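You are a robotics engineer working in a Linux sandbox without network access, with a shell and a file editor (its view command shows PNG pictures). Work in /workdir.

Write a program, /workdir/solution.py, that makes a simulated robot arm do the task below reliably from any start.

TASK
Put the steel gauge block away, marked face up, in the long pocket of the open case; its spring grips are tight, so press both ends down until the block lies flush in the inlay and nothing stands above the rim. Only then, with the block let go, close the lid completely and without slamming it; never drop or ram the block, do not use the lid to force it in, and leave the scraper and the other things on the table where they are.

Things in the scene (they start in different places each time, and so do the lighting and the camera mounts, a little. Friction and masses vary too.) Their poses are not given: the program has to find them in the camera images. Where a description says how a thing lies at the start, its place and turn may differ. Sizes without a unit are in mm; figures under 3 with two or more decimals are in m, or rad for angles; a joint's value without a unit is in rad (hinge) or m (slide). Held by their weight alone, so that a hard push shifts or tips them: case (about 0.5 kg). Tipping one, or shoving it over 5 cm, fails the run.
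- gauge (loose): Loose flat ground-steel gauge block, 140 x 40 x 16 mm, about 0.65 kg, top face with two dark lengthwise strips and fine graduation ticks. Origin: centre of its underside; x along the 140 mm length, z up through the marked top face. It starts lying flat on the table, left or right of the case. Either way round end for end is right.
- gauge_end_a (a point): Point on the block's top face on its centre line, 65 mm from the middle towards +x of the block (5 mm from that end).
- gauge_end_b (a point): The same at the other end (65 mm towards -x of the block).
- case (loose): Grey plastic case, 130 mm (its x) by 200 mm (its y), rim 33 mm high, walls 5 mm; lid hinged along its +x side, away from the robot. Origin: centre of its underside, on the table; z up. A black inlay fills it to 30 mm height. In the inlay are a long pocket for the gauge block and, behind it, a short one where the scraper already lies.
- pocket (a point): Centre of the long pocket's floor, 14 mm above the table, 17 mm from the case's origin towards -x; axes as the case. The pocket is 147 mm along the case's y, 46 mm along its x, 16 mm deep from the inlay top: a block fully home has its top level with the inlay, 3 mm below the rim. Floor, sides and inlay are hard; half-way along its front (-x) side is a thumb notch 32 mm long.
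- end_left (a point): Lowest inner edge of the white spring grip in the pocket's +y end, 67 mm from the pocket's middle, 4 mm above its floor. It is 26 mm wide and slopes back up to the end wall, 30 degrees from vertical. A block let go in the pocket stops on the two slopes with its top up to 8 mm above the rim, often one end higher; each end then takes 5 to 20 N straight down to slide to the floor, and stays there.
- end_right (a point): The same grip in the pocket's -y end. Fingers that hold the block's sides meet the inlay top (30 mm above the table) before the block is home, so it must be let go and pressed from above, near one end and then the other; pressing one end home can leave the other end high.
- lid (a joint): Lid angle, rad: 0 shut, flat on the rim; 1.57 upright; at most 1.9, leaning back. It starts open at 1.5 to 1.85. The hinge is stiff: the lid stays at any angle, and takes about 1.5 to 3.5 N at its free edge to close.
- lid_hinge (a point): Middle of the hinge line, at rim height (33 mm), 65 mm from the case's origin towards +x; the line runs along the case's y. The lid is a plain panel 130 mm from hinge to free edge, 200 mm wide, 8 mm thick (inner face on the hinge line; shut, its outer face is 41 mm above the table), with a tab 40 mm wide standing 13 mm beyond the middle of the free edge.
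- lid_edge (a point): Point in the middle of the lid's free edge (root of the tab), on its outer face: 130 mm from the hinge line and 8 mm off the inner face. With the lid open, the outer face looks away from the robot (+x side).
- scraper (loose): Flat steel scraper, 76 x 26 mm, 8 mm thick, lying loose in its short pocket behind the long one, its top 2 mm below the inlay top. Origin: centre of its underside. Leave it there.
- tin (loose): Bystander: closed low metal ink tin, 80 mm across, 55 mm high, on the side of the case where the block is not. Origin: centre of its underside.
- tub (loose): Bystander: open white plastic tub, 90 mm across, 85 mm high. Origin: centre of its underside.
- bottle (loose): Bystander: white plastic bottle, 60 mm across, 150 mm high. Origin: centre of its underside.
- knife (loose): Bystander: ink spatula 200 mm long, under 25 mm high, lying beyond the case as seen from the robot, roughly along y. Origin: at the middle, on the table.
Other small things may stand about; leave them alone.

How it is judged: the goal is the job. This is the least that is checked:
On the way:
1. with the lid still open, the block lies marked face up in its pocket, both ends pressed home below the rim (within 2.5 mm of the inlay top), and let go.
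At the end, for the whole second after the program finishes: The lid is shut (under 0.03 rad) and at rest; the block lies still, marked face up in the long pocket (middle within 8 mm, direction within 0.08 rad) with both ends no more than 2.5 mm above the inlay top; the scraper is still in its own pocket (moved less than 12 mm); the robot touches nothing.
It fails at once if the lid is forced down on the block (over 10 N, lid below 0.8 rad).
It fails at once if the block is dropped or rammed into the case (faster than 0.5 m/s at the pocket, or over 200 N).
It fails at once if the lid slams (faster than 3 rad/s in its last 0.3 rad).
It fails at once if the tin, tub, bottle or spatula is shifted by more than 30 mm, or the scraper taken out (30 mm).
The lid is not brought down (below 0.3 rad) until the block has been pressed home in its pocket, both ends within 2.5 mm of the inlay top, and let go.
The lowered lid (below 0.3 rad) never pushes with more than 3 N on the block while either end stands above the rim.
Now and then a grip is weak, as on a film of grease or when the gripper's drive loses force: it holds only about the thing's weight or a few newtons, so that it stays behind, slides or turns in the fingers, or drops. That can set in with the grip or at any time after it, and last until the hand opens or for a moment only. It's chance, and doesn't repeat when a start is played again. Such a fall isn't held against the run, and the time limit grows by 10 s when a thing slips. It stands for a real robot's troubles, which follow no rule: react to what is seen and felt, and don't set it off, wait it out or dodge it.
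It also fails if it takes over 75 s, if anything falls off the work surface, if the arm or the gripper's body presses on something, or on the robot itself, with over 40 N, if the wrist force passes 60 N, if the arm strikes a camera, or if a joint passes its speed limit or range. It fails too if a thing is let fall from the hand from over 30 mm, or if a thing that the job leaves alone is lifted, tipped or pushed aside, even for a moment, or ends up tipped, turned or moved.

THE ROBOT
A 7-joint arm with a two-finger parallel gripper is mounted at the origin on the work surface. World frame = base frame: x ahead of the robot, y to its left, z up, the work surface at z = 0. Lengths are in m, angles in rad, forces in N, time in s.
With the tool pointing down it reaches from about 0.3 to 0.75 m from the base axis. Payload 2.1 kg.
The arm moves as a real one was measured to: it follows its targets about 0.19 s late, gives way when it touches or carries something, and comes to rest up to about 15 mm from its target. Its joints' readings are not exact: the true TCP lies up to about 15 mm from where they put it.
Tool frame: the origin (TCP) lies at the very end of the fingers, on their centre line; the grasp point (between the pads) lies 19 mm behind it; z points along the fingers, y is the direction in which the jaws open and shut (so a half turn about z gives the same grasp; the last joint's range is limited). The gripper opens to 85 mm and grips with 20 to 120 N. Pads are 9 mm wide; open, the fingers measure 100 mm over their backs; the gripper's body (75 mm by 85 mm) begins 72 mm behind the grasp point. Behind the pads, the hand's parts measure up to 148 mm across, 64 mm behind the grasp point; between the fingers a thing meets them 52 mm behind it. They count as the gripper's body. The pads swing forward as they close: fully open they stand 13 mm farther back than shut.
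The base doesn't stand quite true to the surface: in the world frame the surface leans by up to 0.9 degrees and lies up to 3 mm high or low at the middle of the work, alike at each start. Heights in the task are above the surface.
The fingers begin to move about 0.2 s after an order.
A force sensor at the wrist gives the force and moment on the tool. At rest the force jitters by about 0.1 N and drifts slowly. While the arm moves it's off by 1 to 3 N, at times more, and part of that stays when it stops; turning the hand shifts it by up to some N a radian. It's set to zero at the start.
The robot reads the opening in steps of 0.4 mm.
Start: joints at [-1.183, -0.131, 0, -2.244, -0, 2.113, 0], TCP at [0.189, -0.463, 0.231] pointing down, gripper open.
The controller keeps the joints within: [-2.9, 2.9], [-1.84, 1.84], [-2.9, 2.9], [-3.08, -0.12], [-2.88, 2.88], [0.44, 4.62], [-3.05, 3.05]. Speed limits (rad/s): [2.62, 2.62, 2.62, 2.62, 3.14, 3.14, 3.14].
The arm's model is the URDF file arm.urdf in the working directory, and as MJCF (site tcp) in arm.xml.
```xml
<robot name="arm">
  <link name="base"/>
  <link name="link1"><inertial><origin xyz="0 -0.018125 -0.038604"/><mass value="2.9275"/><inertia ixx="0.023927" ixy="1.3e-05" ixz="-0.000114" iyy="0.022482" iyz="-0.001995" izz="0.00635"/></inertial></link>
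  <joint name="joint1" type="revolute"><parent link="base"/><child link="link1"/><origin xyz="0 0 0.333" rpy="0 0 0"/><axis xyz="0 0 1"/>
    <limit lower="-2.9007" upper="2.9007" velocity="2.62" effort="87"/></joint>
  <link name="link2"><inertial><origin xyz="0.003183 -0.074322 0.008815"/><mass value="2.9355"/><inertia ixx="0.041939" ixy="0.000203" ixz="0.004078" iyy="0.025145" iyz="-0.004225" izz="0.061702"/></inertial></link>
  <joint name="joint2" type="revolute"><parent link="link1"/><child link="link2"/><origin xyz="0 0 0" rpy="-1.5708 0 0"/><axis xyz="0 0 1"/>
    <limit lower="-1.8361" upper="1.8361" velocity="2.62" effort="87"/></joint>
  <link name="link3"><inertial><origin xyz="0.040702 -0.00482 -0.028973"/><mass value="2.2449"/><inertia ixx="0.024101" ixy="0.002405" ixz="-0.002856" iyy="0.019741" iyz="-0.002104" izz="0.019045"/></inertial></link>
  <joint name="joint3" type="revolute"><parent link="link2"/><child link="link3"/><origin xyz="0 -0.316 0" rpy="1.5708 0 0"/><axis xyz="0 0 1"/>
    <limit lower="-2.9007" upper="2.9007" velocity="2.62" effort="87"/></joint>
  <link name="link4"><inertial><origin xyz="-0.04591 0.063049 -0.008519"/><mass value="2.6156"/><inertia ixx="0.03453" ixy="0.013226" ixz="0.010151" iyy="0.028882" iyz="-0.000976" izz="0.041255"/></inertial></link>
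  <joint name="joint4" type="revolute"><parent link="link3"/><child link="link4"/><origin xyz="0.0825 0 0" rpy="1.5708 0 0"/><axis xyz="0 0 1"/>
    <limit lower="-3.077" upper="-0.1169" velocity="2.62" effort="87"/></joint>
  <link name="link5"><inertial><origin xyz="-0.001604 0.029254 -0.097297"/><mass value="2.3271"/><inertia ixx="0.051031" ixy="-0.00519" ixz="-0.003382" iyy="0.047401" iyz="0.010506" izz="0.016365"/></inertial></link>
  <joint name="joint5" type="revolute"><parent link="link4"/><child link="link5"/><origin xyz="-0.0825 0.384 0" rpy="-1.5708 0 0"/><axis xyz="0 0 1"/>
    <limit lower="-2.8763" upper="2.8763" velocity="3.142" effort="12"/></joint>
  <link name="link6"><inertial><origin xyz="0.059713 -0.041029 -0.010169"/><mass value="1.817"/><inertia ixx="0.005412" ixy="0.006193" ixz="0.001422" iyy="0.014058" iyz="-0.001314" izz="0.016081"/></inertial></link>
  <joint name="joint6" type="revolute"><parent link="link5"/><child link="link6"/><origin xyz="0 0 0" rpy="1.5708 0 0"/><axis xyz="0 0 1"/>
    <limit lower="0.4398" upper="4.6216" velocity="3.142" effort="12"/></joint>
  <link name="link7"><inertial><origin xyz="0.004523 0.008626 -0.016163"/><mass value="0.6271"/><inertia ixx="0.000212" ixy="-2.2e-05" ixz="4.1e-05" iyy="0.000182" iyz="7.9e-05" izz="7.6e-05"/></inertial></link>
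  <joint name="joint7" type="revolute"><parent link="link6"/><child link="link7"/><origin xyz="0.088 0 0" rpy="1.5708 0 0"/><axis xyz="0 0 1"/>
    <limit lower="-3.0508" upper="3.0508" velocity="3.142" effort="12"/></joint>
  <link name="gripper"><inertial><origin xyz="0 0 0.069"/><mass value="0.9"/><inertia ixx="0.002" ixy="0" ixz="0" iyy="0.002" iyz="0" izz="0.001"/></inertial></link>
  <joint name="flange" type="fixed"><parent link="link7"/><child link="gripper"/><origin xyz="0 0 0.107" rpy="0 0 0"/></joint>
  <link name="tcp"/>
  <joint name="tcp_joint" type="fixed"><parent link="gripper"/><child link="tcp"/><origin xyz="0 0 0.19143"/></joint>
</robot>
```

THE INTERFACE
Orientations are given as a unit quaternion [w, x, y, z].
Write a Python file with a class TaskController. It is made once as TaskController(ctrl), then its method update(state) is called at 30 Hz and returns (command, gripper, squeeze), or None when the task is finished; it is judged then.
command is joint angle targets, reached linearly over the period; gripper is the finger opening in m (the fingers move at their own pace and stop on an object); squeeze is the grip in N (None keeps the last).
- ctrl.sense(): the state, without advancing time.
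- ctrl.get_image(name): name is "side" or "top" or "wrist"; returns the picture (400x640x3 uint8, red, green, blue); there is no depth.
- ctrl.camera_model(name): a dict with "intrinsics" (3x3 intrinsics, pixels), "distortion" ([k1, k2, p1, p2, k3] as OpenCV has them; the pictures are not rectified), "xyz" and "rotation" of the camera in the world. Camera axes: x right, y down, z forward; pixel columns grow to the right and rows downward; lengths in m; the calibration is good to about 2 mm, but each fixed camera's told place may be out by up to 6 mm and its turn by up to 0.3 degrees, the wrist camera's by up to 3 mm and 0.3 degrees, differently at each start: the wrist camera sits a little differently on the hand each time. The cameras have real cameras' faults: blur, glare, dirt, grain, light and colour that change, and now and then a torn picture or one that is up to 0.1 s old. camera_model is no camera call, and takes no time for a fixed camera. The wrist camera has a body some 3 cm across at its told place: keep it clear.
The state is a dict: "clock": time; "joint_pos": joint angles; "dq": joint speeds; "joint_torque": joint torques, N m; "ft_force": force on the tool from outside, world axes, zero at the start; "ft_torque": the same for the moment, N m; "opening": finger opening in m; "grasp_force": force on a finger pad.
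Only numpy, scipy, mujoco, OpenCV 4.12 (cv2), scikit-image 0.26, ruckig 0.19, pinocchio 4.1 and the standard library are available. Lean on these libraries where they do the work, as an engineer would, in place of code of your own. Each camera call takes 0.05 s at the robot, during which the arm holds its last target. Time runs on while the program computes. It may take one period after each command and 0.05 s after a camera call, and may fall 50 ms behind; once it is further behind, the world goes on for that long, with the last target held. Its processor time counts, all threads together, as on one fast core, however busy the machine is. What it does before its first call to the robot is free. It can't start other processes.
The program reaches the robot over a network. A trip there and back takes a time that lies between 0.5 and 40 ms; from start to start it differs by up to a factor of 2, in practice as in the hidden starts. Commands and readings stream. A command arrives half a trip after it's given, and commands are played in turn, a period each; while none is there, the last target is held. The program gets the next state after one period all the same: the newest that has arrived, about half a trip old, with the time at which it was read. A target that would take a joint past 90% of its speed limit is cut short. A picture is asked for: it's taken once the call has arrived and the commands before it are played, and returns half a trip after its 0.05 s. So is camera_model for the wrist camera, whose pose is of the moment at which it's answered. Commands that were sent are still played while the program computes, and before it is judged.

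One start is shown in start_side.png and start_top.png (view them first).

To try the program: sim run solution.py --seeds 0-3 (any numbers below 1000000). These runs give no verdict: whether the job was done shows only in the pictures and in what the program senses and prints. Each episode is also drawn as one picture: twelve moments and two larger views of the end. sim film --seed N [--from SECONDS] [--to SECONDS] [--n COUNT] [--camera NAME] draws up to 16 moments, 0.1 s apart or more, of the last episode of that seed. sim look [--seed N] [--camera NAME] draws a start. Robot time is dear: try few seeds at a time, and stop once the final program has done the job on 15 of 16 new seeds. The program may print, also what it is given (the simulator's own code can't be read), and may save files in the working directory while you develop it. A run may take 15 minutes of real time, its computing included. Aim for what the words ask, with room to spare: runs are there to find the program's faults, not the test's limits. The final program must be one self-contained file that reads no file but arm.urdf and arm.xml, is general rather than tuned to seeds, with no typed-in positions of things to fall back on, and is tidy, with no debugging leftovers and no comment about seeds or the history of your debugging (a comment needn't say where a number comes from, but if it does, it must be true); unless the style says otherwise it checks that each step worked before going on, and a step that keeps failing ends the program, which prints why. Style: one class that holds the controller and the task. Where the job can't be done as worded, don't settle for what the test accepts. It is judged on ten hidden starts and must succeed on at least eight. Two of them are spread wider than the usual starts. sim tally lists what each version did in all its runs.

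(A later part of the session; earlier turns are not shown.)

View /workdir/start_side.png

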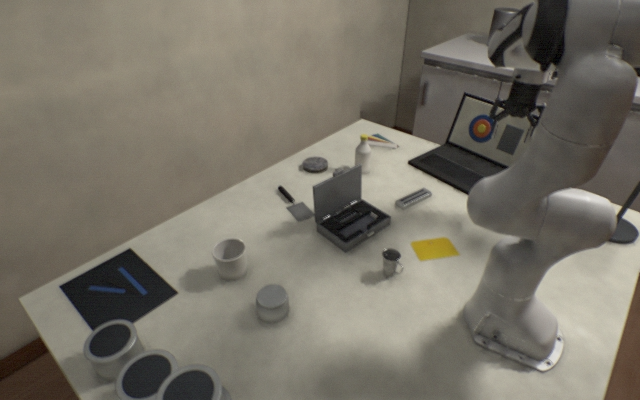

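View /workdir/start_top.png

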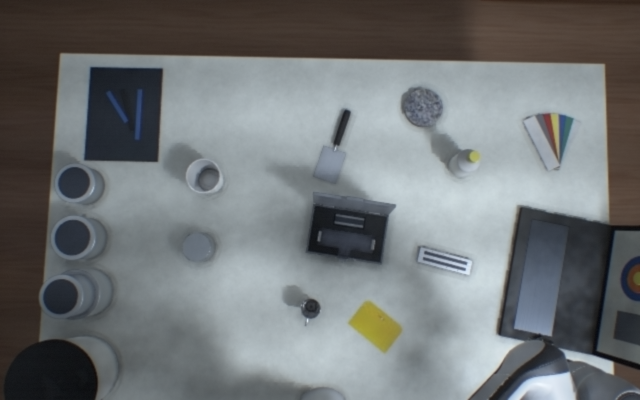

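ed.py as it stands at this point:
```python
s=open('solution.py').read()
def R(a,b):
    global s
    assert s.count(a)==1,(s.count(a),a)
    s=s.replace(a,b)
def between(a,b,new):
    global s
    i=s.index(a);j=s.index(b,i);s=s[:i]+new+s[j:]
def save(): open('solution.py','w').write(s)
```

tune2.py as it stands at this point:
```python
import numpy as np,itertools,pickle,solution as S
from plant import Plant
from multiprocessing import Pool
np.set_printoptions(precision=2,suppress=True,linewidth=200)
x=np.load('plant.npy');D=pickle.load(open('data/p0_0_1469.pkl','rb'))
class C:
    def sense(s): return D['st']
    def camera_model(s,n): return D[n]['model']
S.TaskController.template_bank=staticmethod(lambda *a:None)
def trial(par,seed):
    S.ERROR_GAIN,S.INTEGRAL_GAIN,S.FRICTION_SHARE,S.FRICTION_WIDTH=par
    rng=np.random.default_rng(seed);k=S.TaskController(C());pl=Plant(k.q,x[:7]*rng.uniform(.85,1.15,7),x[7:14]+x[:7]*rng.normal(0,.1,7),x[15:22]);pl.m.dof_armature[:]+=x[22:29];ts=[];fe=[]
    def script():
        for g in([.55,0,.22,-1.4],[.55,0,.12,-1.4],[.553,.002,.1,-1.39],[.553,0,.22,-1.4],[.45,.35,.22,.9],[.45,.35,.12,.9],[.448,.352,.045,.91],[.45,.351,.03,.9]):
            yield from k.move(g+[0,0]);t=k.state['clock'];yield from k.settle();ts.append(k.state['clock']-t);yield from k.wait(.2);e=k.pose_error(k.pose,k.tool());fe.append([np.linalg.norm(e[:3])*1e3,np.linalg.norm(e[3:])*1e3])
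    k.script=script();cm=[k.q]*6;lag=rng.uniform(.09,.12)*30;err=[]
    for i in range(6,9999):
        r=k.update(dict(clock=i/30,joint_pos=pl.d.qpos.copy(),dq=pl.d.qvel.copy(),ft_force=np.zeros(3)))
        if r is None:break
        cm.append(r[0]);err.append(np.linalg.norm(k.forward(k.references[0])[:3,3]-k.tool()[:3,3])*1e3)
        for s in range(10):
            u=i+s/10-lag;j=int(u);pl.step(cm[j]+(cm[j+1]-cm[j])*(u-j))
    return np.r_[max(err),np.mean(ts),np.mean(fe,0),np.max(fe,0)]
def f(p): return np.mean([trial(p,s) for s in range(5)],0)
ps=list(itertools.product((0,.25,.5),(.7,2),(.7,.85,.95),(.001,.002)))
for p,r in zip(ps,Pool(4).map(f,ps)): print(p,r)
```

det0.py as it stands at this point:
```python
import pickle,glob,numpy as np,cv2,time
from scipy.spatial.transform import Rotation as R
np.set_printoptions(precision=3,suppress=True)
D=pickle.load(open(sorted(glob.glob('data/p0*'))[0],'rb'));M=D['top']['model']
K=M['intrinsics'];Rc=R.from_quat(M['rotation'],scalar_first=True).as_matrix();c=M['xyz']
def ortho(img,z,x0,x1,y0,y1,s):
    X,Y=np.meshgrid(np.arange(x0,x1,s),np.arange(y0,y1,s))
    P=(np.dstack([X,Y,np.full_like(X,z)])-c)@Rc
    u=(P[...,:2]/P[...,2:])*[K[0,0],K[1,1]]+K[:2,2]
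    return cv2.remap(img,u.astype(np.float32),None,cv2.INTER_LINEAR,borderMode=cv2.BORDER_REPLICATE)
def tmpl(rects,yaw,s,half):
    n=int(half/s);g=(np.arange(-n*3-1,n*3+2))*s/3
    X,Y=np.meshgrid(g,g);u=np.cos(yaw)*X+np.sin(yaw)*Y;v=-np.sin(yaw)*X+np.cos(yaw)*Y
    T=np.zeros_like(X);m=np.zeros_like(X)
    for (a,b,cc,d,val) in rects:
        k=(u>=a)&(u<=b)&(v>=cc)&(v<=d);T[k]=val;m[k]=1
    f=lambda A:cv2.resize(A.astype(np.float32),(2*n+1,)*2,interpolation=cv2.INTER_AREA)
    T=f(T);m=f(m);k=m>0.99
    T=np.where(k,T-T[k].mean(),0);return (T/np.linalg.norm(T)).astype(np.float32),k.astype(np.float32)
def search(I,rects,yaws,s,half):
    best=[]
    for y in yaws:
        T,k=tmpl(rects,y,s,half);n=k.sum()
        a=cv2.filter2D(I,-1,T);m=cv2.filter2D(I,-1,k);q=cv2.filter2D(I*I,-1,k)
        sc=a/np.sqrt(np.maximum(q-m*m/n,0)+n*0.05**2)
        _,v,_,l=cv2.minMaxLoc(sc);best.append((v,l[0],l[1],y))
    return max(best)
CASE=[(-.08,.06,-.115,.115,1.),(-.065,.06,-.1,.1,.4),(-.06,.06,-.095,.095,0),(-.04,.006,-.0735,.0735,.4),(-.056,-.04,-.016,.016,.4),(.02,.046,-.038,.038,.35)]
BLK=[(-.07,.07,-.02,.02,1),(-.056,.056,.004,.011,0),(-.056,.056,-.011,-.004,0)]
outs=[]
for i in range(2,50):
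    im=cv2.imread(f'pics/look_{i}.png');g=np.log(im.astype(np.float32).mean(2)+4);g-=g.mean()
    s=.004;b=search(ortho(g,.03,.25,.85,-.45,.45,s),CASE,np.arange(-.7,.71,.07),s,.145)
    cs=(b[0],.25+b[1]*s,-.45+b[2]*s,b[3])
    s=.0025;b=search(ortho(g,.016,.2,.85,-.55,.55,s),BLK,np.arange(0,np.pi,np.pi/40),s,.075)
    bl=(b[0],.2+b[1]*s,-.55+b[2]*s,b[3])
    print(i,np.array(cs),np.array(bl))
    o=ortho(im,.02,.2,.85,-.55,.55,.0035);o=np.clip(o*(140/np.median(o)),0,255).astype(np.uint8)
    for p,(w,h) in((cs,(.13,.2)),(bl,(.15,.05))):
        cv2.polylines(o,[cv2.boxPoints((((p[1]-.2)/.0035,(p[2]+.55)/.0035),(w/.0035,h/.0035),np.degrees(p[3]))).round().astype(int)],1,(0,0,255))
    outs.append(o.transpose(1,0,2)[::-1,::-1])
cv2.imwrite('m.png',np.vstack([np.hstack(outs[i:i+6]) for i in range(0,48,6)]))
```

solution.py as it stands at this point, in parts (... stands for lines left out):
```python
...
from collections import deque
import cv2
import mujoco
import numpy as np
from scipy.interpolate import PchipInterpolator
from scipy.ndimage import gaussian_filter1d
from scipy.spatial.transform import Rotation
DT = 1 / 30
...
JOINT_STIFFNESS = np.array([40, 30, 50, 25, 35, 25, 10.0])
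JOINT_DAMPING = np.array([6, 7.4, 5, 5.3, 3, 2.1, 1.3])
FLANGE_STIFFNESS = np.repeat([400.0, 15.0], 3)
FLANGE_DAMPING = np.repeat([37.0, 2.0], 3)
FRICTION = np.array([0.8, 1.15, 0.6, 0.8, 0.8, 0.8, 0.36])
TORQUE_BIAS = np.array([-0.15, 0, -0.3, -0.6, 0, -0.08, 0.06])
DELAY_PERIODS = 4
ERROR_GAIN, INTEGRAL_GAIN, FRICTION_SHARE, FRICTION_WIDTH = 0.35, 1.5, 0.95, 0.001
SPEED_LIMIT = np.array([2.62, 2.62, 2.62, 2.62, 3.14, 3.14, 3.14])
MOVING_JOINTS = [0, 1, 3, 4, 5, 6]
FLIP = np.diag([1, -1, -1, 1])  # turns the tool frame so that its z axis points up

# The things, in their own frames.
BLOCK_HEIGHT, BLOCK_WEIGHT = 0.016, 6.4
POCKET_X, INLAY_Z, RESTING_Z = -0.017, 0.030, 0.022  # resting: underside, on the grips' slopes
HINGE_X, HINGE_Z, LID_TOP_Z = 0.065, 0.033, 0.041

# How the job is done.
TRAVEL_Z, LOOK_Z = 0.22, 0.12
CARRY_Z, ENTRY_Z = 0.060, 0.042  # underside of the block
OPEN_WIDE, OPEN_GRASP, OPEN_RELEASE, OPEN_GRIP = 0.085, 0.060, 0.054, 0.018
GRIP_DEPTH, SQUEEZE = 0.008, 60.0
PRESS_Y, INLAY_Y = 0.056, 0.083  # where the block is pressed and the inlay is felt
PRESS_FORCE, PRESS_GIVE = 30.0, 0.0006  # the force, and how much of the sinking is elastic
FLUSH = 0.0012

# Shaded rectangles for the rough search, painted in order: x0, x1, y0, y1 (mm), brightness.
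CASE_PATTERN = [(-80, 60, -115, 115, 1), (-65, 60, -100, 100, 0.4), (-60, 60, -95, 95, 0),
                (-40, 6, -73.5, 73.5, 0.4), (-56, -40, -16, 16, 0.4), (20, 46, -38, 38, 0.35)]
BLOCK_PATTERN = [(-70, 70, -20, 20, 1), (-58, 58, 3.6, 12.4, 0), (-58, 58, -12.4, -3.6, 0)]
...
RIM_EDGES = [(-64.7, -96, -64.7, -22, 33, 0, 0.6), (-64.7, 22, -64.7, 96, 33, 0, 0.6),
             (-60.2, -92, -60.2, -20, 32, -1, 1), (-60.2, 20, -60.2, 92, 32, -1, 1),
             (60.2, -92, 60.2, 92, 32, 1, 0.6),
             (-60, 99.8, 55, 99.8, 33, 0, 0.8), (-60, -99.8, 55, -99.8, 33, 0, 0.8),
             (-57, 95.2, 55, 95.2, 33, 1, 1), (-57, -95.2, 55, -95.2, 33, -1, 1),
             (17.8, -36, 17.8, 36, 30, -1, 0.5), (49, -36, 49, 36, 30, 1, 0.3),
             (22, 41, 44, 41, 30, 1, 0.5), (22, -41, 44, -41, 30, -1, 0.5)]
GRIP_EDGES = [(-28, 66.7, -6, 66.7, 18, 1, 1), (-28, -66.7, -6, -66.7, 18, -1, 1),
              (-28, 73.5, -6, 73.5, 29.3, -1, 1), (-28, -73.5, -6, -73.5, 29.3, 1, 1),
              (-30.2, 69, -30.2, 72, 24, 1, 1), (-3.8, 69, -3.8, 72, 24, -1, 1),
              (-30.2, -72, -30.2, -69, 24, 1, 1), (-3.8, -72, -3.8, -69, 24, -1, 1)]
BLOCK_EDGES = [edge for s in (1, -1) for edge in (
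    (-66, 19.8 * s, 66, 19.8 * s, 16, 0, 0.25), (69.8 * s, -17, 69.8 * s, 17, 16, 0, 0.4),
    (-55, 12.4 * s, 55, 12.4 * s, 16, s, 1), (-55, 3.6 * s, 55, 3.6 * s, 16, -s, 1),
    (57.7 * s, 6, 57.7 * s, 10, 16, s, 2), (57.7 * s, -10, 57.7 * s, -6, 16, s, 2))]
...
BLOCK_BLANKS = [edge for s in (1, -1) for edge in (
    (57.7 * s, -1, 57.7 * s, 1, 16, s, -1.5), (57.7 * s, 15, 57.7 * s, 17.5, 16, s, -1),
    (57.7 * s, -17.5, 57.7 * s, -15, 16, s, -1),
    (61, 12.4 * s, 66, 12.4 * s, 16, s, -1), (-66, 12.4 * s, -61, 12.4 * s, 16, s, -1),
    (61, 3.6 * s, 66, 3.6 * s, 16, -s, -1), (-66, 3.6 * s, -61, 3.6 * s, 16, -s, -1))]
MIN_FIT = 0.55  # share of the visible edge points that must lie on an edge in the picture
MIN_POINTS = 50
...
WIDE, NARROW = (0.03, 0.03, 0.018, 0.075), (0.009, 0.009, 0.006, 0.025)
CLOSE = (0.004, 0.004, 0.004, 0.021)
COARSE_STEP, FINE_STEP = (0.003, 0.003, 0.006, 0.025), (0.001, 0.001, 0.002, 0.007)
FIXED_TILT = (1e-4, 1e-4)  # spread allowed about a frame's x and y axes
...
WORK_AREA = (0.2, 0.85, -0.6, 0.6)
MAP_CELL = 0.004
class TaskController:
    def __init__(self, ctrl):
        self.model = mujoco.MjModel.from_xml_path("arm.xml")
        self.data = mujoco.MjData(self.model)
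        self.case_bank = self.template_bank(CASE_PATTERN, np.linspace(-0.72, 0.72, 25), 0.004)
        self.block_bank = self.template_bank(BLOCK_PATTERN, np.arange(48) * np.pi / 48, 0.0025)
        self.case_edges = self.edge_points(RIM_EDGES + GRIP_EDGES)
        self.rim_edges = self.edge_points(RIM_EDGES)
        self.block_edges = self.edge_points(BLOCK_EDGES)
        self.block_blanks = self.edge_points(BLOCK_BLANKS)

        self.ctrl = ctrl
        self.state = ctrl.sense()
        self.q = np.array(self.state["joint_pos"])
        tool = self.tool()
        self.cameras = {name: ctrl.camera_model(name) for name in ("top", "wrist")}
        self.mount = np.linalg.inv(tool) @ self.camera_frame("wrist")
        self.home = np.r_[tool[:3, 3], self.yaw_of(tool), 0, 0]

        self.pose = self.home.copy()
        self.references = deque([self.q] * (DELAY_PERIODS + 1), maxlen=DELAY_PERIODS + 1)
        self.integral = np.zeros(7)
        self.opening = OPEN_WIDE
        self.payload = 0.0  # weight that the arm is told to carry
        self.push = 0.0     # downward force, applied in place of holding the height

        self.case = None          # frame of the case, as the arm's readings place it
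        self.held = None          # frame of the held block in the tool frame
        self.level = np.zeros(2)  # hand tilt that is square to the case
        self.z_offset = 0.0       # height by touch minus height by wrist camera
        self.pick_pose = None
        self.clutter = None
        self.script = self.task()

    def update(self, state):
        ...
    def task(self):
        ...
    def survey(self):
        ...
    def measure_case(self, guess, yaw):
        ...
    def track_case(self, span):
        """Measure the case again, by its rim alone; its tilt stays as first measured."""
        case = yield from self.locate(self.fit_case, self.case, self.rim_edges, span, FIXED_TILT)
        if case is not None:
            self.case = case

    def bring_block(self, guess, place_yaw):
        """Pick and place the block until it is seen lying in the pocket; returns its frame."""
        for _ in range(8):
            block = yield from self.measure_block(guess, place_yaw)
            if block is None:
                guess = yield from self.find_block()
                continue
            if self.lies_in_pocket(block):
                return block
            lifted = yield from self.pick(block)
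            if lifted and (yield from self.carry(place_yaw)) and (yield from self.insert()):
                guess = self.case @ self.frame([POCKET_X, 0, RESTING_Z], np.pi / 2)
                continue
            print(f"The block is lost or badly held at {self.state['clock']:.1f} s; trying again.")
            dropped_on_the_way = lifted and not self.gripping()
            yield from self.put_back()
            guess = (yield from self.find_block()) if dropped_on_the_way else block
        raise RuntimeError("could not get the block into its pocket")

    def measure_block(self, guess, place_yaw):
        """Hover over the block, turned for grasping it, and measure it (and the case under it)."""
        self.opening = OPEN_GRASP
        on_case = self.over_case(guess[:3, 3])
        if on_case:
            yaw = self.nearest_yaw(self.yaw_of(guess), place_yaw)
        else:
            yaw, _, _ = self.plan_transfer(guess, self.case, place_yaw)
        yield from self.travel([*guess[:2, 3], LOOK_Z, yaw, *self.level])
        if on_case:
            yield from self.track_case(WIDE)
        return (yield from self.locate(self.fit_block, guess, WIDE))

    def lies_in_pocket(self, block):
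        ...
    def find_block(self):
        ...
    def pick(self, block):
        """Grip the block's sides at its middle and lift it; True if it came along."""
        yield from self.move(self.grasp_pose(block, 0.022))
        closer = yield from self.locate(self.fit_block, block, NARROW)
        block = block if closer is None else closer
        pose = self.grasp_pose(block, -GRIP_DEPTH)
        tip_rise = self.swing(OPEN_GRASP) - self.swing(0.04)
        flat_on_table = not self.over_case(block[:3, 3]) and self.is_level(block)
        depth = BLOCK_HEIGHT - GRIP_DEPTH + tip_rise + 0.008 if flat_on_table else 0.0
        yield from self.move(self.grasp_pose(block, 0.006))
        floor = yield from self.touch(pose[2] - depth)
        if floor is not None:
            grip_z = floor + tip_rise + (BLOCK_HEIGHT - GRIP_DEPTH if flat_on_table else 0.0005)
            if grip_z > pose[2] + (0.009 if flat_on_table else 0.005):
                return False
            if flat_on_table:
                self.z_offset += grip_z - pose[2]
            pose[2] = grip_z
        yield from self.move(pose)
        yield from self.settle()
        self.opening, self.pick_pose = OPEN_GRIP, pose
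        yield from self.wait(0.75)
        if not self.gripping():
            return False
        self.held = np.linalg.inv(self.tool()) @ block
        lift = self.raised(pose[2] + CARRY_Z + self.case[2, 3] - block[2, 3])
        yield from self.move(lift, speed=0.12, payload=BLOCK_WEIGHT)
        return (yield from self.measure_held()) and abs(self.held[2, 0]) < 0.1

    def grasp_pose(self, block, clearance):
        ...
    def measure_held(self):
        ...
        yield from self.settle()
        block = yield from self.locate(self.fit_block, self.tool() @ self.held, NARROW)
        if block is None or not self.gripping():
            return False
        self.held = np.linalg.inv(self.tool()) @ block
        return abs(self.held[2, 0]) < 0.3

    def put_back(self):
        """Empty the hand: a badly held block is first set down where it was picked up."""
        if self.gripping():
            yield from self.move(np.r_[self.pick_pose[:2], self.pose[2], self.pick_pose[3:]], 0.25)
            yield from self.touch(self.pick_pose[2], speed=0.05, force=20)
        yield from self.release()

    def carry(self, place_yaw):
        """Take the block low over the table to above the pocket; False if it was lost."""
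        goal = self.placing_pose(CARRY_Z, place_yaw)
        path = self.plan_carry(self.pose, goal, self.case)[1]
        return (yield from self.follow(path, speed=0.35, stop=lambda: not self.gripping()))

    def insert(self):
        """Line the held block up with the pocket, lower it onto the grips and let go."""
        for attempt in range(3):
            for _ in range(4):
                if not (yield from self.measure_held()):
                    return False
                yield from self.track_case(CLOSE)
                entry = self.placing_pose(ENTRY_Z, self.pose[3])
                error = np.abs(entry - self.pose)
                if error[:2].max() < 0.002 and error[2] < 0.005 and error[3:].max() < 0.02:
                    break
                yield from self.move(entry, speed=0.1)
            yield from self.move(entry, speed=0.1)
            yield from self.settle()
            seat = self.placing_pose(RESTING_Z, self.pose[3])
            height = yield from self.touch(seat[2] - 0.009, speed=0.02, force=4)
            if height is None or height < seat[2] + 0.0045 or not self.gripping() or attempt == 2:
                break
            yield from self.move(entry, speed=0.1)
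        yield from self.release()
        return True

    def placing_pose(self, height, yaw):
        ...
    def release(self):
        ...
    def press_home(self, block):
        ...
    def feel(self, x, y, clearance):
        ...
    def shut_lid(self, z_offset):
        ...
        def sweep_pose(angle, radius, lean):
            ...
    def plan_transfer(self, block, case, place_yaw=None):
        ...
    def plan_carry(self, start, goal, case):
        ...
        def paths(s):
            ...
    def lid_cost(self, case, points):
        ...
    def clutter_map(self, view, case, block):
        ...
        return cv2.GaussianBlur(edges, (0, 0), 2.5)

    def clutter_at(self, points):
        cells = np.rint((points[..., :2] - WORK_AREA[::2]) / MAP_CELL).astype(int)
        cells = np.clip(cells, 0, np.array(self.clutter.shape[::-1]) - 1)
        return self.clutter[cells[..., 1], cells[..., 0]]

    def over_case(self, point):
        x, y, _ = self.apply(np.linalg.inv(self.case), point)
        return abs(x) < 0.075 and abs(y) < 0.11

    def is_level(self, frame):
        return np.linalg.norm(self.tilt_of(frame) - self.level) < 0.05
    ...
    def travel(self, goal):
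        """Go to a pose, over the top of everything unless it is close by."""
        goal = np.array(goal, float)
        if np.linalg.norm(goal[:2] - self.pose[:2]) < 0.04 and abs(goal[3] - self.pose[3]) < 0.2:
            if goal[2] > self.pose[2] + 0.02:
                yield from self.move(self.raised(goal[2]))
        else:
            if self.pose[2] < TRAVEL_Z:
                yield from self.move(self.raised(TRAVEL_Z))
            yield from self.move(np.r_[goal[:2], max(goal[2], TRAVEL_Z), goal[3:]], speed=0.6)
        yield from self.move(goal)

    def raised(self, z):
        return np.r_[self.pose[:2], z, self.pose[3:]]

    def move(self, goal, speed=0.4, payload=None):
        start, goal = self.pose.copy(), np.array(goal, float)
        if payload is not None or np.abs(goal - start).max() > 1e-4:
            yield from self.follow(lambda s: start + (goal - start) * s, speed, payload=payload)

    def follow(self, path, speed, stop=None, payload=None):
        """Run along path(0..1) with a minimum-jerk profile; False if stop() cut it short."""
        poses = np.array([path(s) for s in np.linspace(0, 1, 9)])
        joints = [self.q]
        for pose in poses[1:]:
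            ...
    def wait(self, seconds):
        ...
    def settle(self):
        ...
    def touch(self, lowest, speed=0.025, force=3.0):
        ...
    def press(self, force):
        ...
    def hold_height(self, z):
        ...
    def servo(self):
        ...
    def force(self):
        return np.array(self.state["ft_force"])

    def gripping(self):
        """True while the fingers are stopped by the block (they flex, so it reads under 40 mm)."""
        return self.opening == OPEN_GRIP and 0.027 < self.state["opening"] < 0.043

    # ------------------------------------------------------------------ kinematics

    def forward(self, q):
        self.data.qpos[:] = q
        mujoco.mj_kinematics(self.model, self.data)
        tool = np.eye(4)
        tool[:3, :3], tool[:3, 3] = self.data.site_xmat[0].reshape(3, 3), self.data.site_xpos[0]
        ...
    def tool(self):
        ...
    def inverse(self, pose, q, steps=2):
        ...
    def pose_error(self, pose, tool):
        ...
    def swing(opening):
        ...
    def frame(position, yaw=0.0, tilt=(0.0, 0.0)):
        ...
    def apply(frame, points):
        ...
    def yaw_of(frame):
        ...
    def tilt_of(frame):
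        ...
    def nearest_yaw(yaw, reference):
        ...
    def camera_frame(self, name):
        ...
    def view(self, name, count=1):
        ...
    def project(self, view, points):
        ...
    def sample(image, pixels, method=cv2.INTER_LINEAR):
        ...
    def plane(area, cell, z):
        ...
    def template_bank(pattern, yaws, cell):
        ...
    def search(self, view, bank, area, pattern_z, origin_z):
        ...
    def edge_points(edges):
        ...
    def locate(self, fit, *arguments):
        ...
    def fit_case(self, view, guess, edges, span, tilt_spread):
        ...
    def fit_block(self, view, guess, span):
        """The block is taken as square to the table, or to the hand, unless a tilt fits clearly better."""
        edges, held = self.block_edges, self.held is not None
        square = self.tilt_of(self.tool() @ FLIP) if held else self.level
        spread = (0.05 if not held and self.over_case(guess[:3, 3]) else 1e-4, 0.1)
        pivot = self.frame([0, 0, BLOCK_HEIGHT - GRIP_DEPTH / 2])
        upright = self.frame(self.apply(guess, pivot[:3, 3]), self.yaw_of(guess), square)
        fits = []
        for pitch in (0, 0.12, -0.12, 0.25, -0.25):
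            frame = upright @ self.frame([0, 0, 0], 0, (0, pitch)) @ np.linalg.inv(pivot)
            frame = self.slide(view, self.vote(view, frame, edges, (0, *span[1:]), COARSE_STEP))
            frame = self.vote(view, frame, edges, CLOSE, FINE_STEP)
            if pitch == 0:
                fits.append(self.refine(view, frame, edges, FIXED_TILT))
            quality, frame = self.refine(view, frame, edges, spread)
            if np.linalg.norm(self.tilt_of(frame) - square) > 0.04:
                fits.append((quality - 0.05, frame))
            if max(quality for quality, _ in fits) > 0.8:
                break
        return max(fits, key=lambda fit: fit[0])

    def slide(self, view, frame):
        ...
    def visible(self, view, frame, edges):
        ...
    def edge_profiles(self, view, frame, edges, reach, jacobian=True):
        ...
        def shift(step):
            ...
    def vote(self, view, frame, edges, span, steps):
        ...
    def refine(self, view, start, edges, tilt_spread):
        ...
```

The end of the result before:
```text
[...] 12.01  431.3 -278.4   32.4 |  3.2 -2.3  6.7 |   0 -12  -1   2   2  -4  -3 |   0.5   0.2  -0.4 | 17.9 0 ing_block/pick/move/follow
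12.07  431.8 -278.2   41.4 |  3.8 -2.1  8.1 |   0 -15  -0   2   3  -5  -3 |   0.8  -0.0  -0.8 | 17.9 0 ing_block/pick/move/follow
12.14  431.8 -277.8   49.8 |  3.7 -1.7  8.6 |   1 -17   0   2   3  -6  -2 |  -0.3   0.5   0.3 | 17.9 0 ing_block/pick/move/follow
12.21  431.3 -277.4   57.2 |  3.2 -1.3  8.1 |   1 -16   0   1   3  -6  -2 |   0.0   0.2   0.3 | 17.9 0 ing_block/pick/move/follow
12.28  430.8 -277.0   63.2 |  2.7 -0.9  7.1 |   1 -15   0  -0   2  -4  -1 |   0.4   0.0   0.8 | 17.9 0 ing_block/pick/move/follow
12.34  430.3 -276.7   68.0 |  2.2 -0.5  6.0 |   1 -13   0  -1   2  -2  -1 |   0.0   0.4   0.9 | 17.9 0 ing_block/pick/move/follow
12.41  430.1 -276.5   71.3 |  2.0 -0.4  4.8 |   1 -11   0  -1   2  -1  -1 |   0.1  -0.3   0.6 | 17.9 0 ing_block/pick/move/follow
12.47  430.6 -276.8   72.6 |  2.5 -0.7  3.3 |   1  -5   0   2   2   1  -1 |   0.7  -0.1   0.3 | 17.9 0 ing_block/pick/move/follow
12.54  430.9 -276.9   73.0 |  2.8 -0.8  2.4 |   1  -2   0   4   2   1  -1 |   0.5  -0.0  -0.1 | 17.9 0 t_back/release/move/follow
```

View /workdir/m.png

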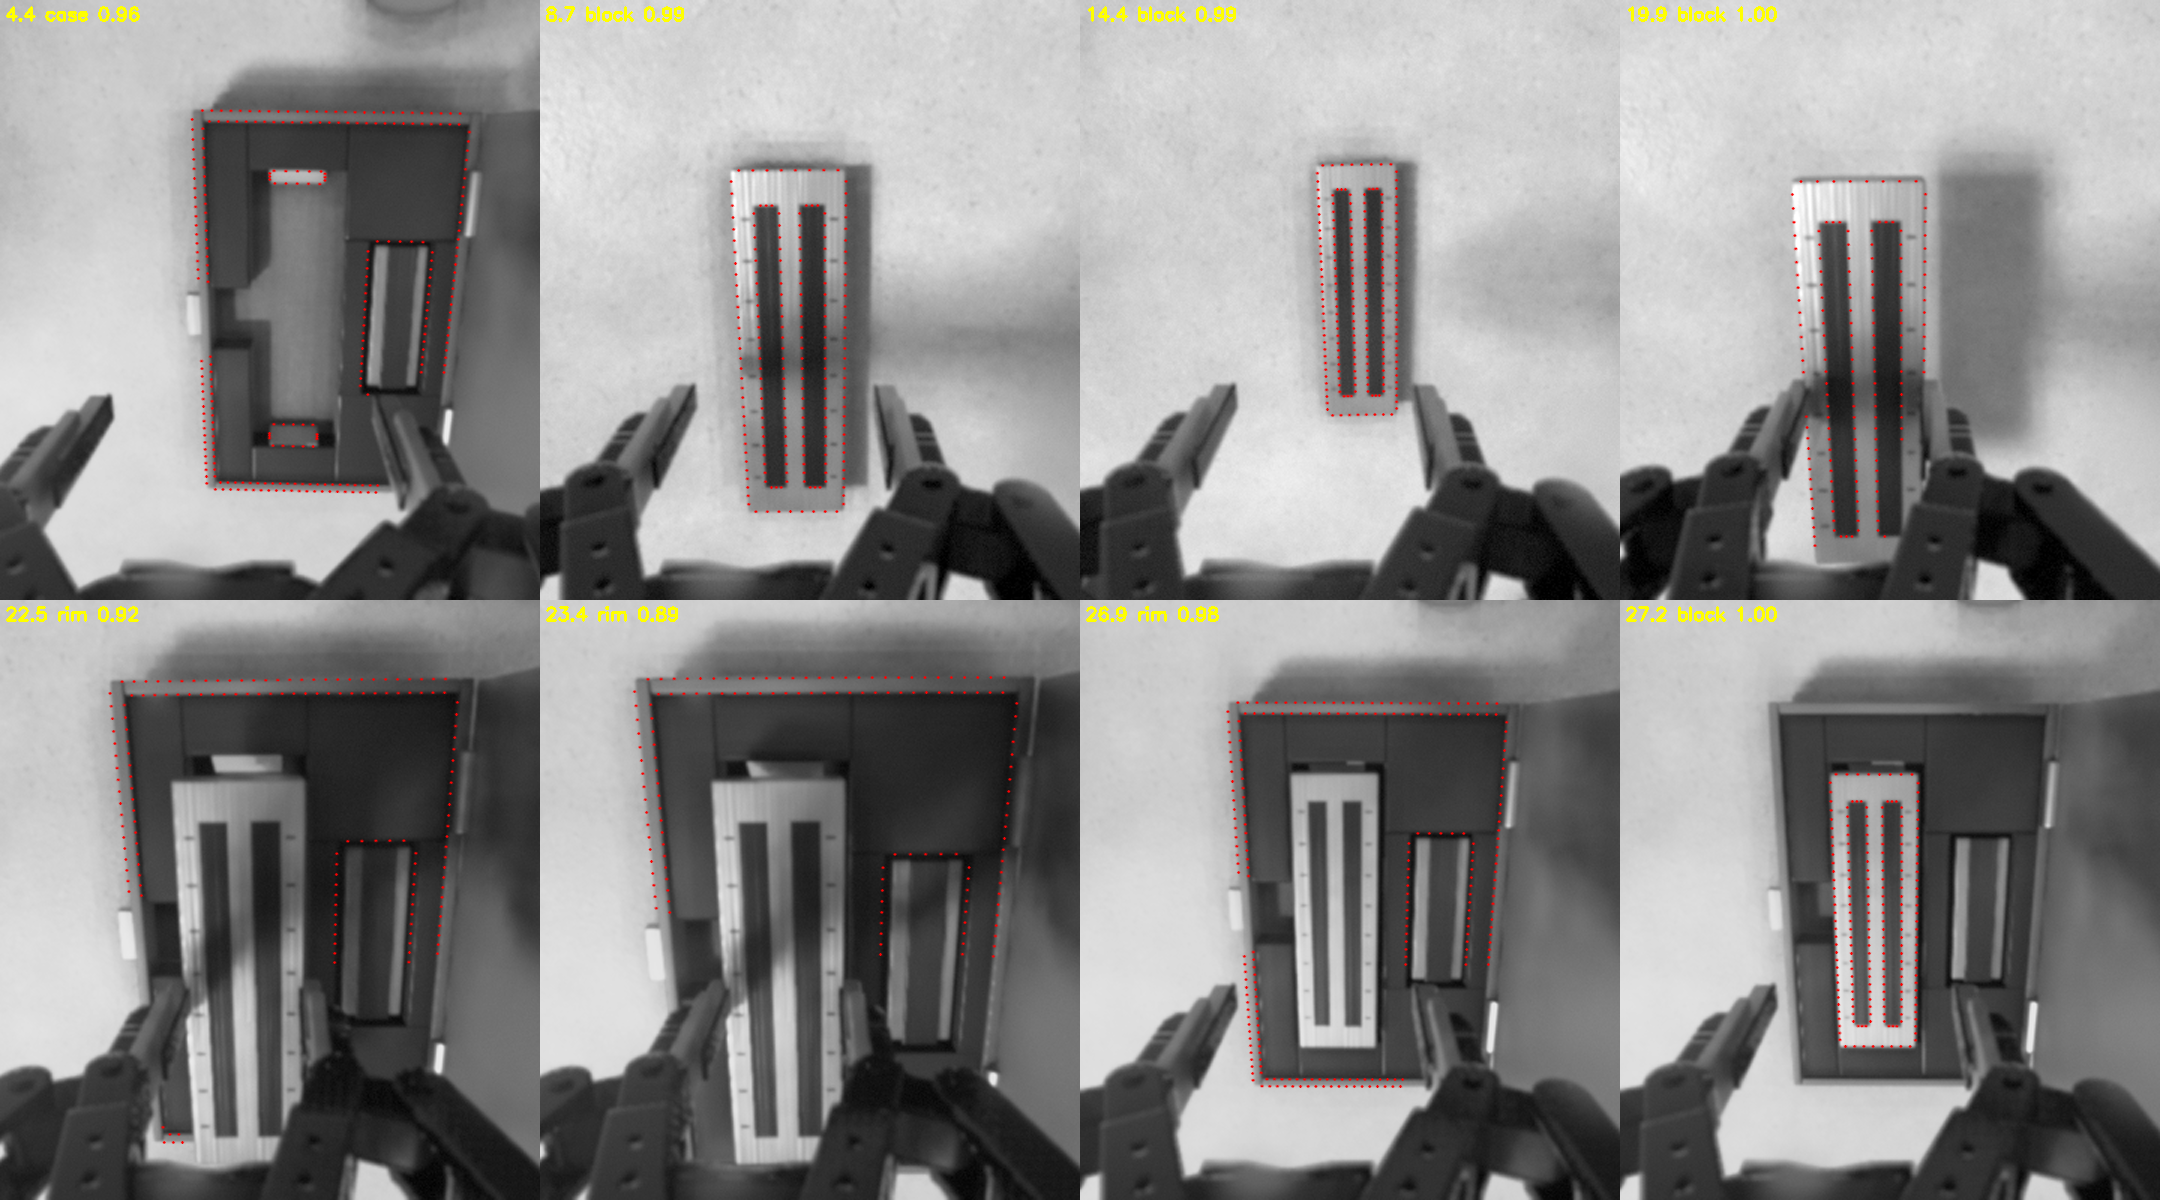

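```bash
cd /workdir; python - <<'E'
from ed import *
R("CARRY_Z, ENTRY_Z = 0.060, 0.042","CARRY_Z, ENTRY_Z = 0.054, 0.042")
R("0.008, 60.0","0.008, 45.0")
R("TRAVEL_Z, LOOK_Z = 0.22, 0.12\n","TRAVEL_Z, LOOK_Z = 0.22, 0.12\nTRAVEL_REACH = 0.745  # farthest the wrist goes from the base axis at travel height\n")
R('''            yield from self.move(np.r_[goal[:2], max(goal[2], TRAVEL_Z), goal[3:]], speed=0.6)''','''            wrist = self.apply(self.frame(goal[:3], 0, goal[4:]), [0, 0, 0.3])[:2]
            spot = goal[:2] - wrist * max(1 - TRAVEL_REACH / np.linalg.norm(wrist), 0)
            yield from self.move(np.r_[spot, max(goal[2], TRAVEL_Z), goal[3:]], speed=0.6)''')
R('''        if case is not None:
            self.case = case
''','''        if case is not None and np.linalg.norm((case - self.case)[:3, 3]) < 1.2 * span[0]:
            self.case = case
''')
R('''            dropped_on_the_way = lifted and not self.gripping()
            yield from self.put_back()
            guess = (yield from self.find_block()) if dropped_on_the_way else block
''','''            guess = yield from self.put_down()
            if guess is None:
                guess = (yield from self.find_block()) if lifted else block
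''')
between("    def put_back","    def insert",'''    def put_down(self):
        """Empty the hand. A block still in it is set down clear of the case; returns its frame."""
        block = None
        if self.gripping():
            if self.over_case(self.pose[:3], margin=0.075):
                yield from self.move(self.raised(self.pick_pose[2] + 0.09), speed=0.2)
                goal = np.r_[self.pick_pose[:2], self.pose[2], self.pick_pose[3:]]
                yield from self.follow(self.plan_carry(self.pose, goal, self.case)[1], speed=0.3)
            floor = self.pick_pose[2] if self.over_case(self.pose[:3], margin=0.075) else self.table_grip_z
            yield from self.touch(floor - 0.006, speed=0.05, force=14)
            block = self.tool() @ self.held if self.gripping() else None
        yield from self.release()
        return block

    def carry(self, place_yaw):
        """Take the block low over the table to above the pocket; False if the grip gave way."""
        def stop():
            return not self.gripping() or (self.slipping() and not self.over_case(self.pose[:3], margin=0.13))

        goal = self.placing_pose(CARRY_Z, place_yaw)
        return (yield from self.follow(self.plan_carry(self.pose, goal, self.case)[1], 0.3, stop))

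''')
R('''                self.z_offset += grip_z - pose[2]
''','''                self.z_offset += grip_z - pose[2]
                self.table_grip_z = grip_z
''')
R("        self.pick_pose = None\n","        self.pick_pose = None     # hand pose at the last grasp\n        self.table_grip_z = 0.0   # hand height for a grasp on the table\n        self.pad_force = 0.0      # as felt when the last grasp was made\n")
R('''        self.opening, self.pick_pose = OPEN_GRIP, pose
        yield from self.wait(0.75)
        if not self.gripping():
            return False
        self.held = np.linalg.inv(self.tool()) @ block
        lift = self.raised(pose[2] + CARRY_Z + self.case[2, 3] - block[2, 3])
        yield from self.move(lift, speed=0.12, payload=BLOCK_WEIGHT)
        return (yield from self.measure_held()) and abs(self.held[2, 0]) < 0.1
''','''        self.opening, self.pick_pose = OPEN_GRIP, pose
        self.held = np.linalg.inv(self.tool()) @ block
        yield from self.wait(0.75)
        self.pad_force = self.state["grasp_force"]
        if not self.gripping():
            return False
        lift = self.raised(pose[2] + CARRY_Z + self.case[2, 3] - block[2, 3])
        return ((yield from self.move(lift, speed=0.09, stop=self.slipping, payload=BLOCK_WEIGHT))
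                and (yield from self.measure_held()) and abs(self.held[2, 0]) < 0.1)
''')
R('''    def move(self, goal, speed=0.4, payload=None):
        start, goal = self.pose.copy(), np.array(goal, float)
        if payload is not None or np.abs(goal - start).max() > 1e-4:
            yield from self.follow(lambda s: start + (goal - start) * s, speed, payload=payload)
''','''    def move(self, goal, speed=0.4, stop=None, payload=None):
        start, goal = self.pose.copy(), np.array(goal, float)
        if payload is None and np.abs(goal - start).max() < 1e-4:
            return True
        return (yield from self.follow(lambda s: start + (goal - start) * s, speed, stop, payload))
''')
R('''    # ------------------------------------------------------------------ kinematics''','''    def slipping(self):
        """True when the force on the pads has fallen off since the grasp."""
        return self.state["grasp_force"] < 0.87 * self.pad_force

    # ------------------------------------------------------------------ kinematics''')
R('''    def over_case(self, point):''','''    def over_case(self, point, margin=0.01):''')
R("abs(x) < 0.075 and abs(y) < 0.11","np.hypot(max(abs(x) - 0.065, 0), max(abs(y) - 0.1, 0)) < margin")
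R('''            yaw = self.nearest_yaw(self.yaw_of(guess), place_yaw)
''','''            bearing = np.arctan2(guess[1, 3], guess[0, 3])
            yaw = self.nearest_yaw(self.yaw_of(guess), np.clip(place_yaw, bearing - 1.1, bearing + 1.1))
''')
R('''        if on_case:
            yield from self.track_case''','''        if self.over_case(guess[:3, 3], margin=0.05):
            yield from self.track_case''')
R('''        on_case = self.over_case(guess[:3, 3])
        if on_case:
''','''        if self.over_case(guess[:3, 3]):
''')
R('''        spread = (0.05 if not held and self.over_case(guess[:3, 3]) else 1e-4, 0.1)
''','''        may_lean = not held and self.over_case(guess[:3, 3], margin=0.07)
        spread = (0.1 if may_lean else 1e-4, 0.1)
''')
R('''        for pitch in (0, 0.12, -0.12, 0.25, -0.25):
            frame = upright @ self.frame([0, 0, 0], 0, (0, pitch)) @ np.linalg.inv(pivot)
            frame = self.slide(view, self.vote(view, frame, edges, (0, *span[1:]), COARSE_STEP))
            frame = self.vote(view, frame, edges, CLOSE, FINE_STEP)
''','''        for pitch in (0, 0.12, -0.12, 0.24, -0.24, 0.36, -0.36):
            rise = 0.06 * abs(pitch) if may_lean and span == WIDE else 0
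            frame = upright @ self.frame([0, 0, rise], 0, (0, pitch)) @ np.linalg.inv(pivot)
            frame = self.vote(view, frame, edges, (0, *span[1:]), COARSE_STEP)
            for _ in range(2):
                frame = self.vote(view, self.slide(view, frame), edges, CLOSE, FINE_STEP)
''')
R("for quality, _ in fits) > 0.8:","for quality, _ in fits) > 0.83:")
save()
E
OMP_NUM_THREADS=1 python reg.py
cat > top.py <<'E'
import pickle,glob,numpy as np,cv2,solution as S,time
from multiprocessing import Pool
np.set_printoptions(precision=2,suppress=True,linewidth=200)
D=pickle.load(open('data/p0_0_1469.pkl','rb'))
class C:
    def sense(s): return D['st']
    def camera_model(s,n): return D[n]['model']
    def get_image(s,n): return s.im
c=C();T=S.TaskController(c)
def one(i):
    c.im=cv2.imread(f'pics/look_{i}.png')[...,::-1];v=T.view('top');cs,case=T.search(v,T.case_bank,S.WORK_AREA,.03,0);bs,blk=T.search(v,T.block_bank,S.WORK_AREA,.016,0)
    second=[]
    for fr,bank,z,r in((case,T.case_bank,.03,65),(blk,T.block_bank,.016,30)):
        im=v['image'].copy();m=np.zeros(im.shape,np.uint8);cv2.circle(m,tuple(T.project(v,fr[:3,3]).astype(int)),r,255,-1);im=cv2.inpaint(im.astype(np.uint8),m,3,cv2.INPAINT_TELEA).astype(np.float32);second.append(T.search(dict(v,image=im),bank,S.WORK_AREA,z,0)[0])
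    T.clutter=T.clutter_map(v,case,blk);g,cost,pl=T.plan_transfer(blk,case)
    path=T.plan_carry(np.r_[blk[:3,3],g,0,0],np.r_[T.apply(case,[S.POCKET_X,0,0]),pl,0,0],case)[1]
    o=T.sample(c.im.copy(),T.project(v,T.plane(S.WORK_AREA,.004,.02))).astype(np.float32);o=np.clip(o*140/np.median(o),0,255);o[...,2]*=1-.6*T.clutter;o=cv2.resize(o.astype(np.uint8),None,fx=1.6,fy=1.6)
    px=lambda p:np.rint((p[...,:2]-[.2,-.6])/.0025).astype(np.int32)
    for s in np.linspace(0,1,8):
        p=path(s);F=T.frame(p[:3],p[3]);cv2.polylines(o,[px(T.apply(F,[[.07,.02,0],[.07,-.02,0],[-.07,-.02,0],[-.07,.02,0]]))],1,(255,0,0))
        if s in(0,1):cv2.circle(o,tuple(px(T.apply(F,[-.084,.014,0]))),7,(0,0,255))
    return (cs,second[0],bs,second[1],cost),o.transpose(1,0,2)[::-1,::-1,::-1]
r=Pool(4).map(one,range(2,50));a=np.array([x[0] for x in r]);print(a.min(0),a.max(0),(a[:,0]-a[:,1]).min(),(a[:,2]-a[:,3]).min())
o=[x[1] for x in r][16:];cv2.imwrite('m.png',np.vstack([np.hstack(o[i:i+4]) for i in range(0,32,4)]))
E
OMP_NUM_THREADS=1 python top.py
```

View /workdir/m.png

```text
4292_188:5 block H q0.81 (was 0.81) moved [-0. -0.  0.] tilt [-0.   0.3] dev [2.4 0.  2.4 1.8 0. ] [81. 80. 81. 82. 81.] t0.46
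4292_188:8 rim H q0.88 (was 0.88) moved [-0. -0. -0.] tilt [ 0. -0.] dev [7.2 0.  0.  0.  0. ] [91. 88. 88. 88. 88.] t0.01
4422_20:2 block - q0.99 (was 0.83) moved [ 1.6 19.2 -0.6] tilt [-0. -0.] dev [ 0.   0.   0.  19.5  0. ] [99. 99. 99. 76. 99.] t0.08
4422_20:12 block - q1.00 (was 1.00) moved [ 0.1  1.2 -3.3] tilt [-0. -0.] dev [0.  0.  0.  3.7 0. ] [100. 100. 100.  95. 100.] t0.07
4497_104:4 block - q0.99 (was 0.99) moved [-0.  0.  0.] tilt [-0. -0.] dev [3.1 0.  0.  0.  0. ] [93. 99. 99. 99. 99.] t0.07
[0.68 0.57 0.75 0.43 0.5 ] [ 0.91  0.8   0.93  0.56 13.03] 0.01897984743118286 0.26056191325187683
```

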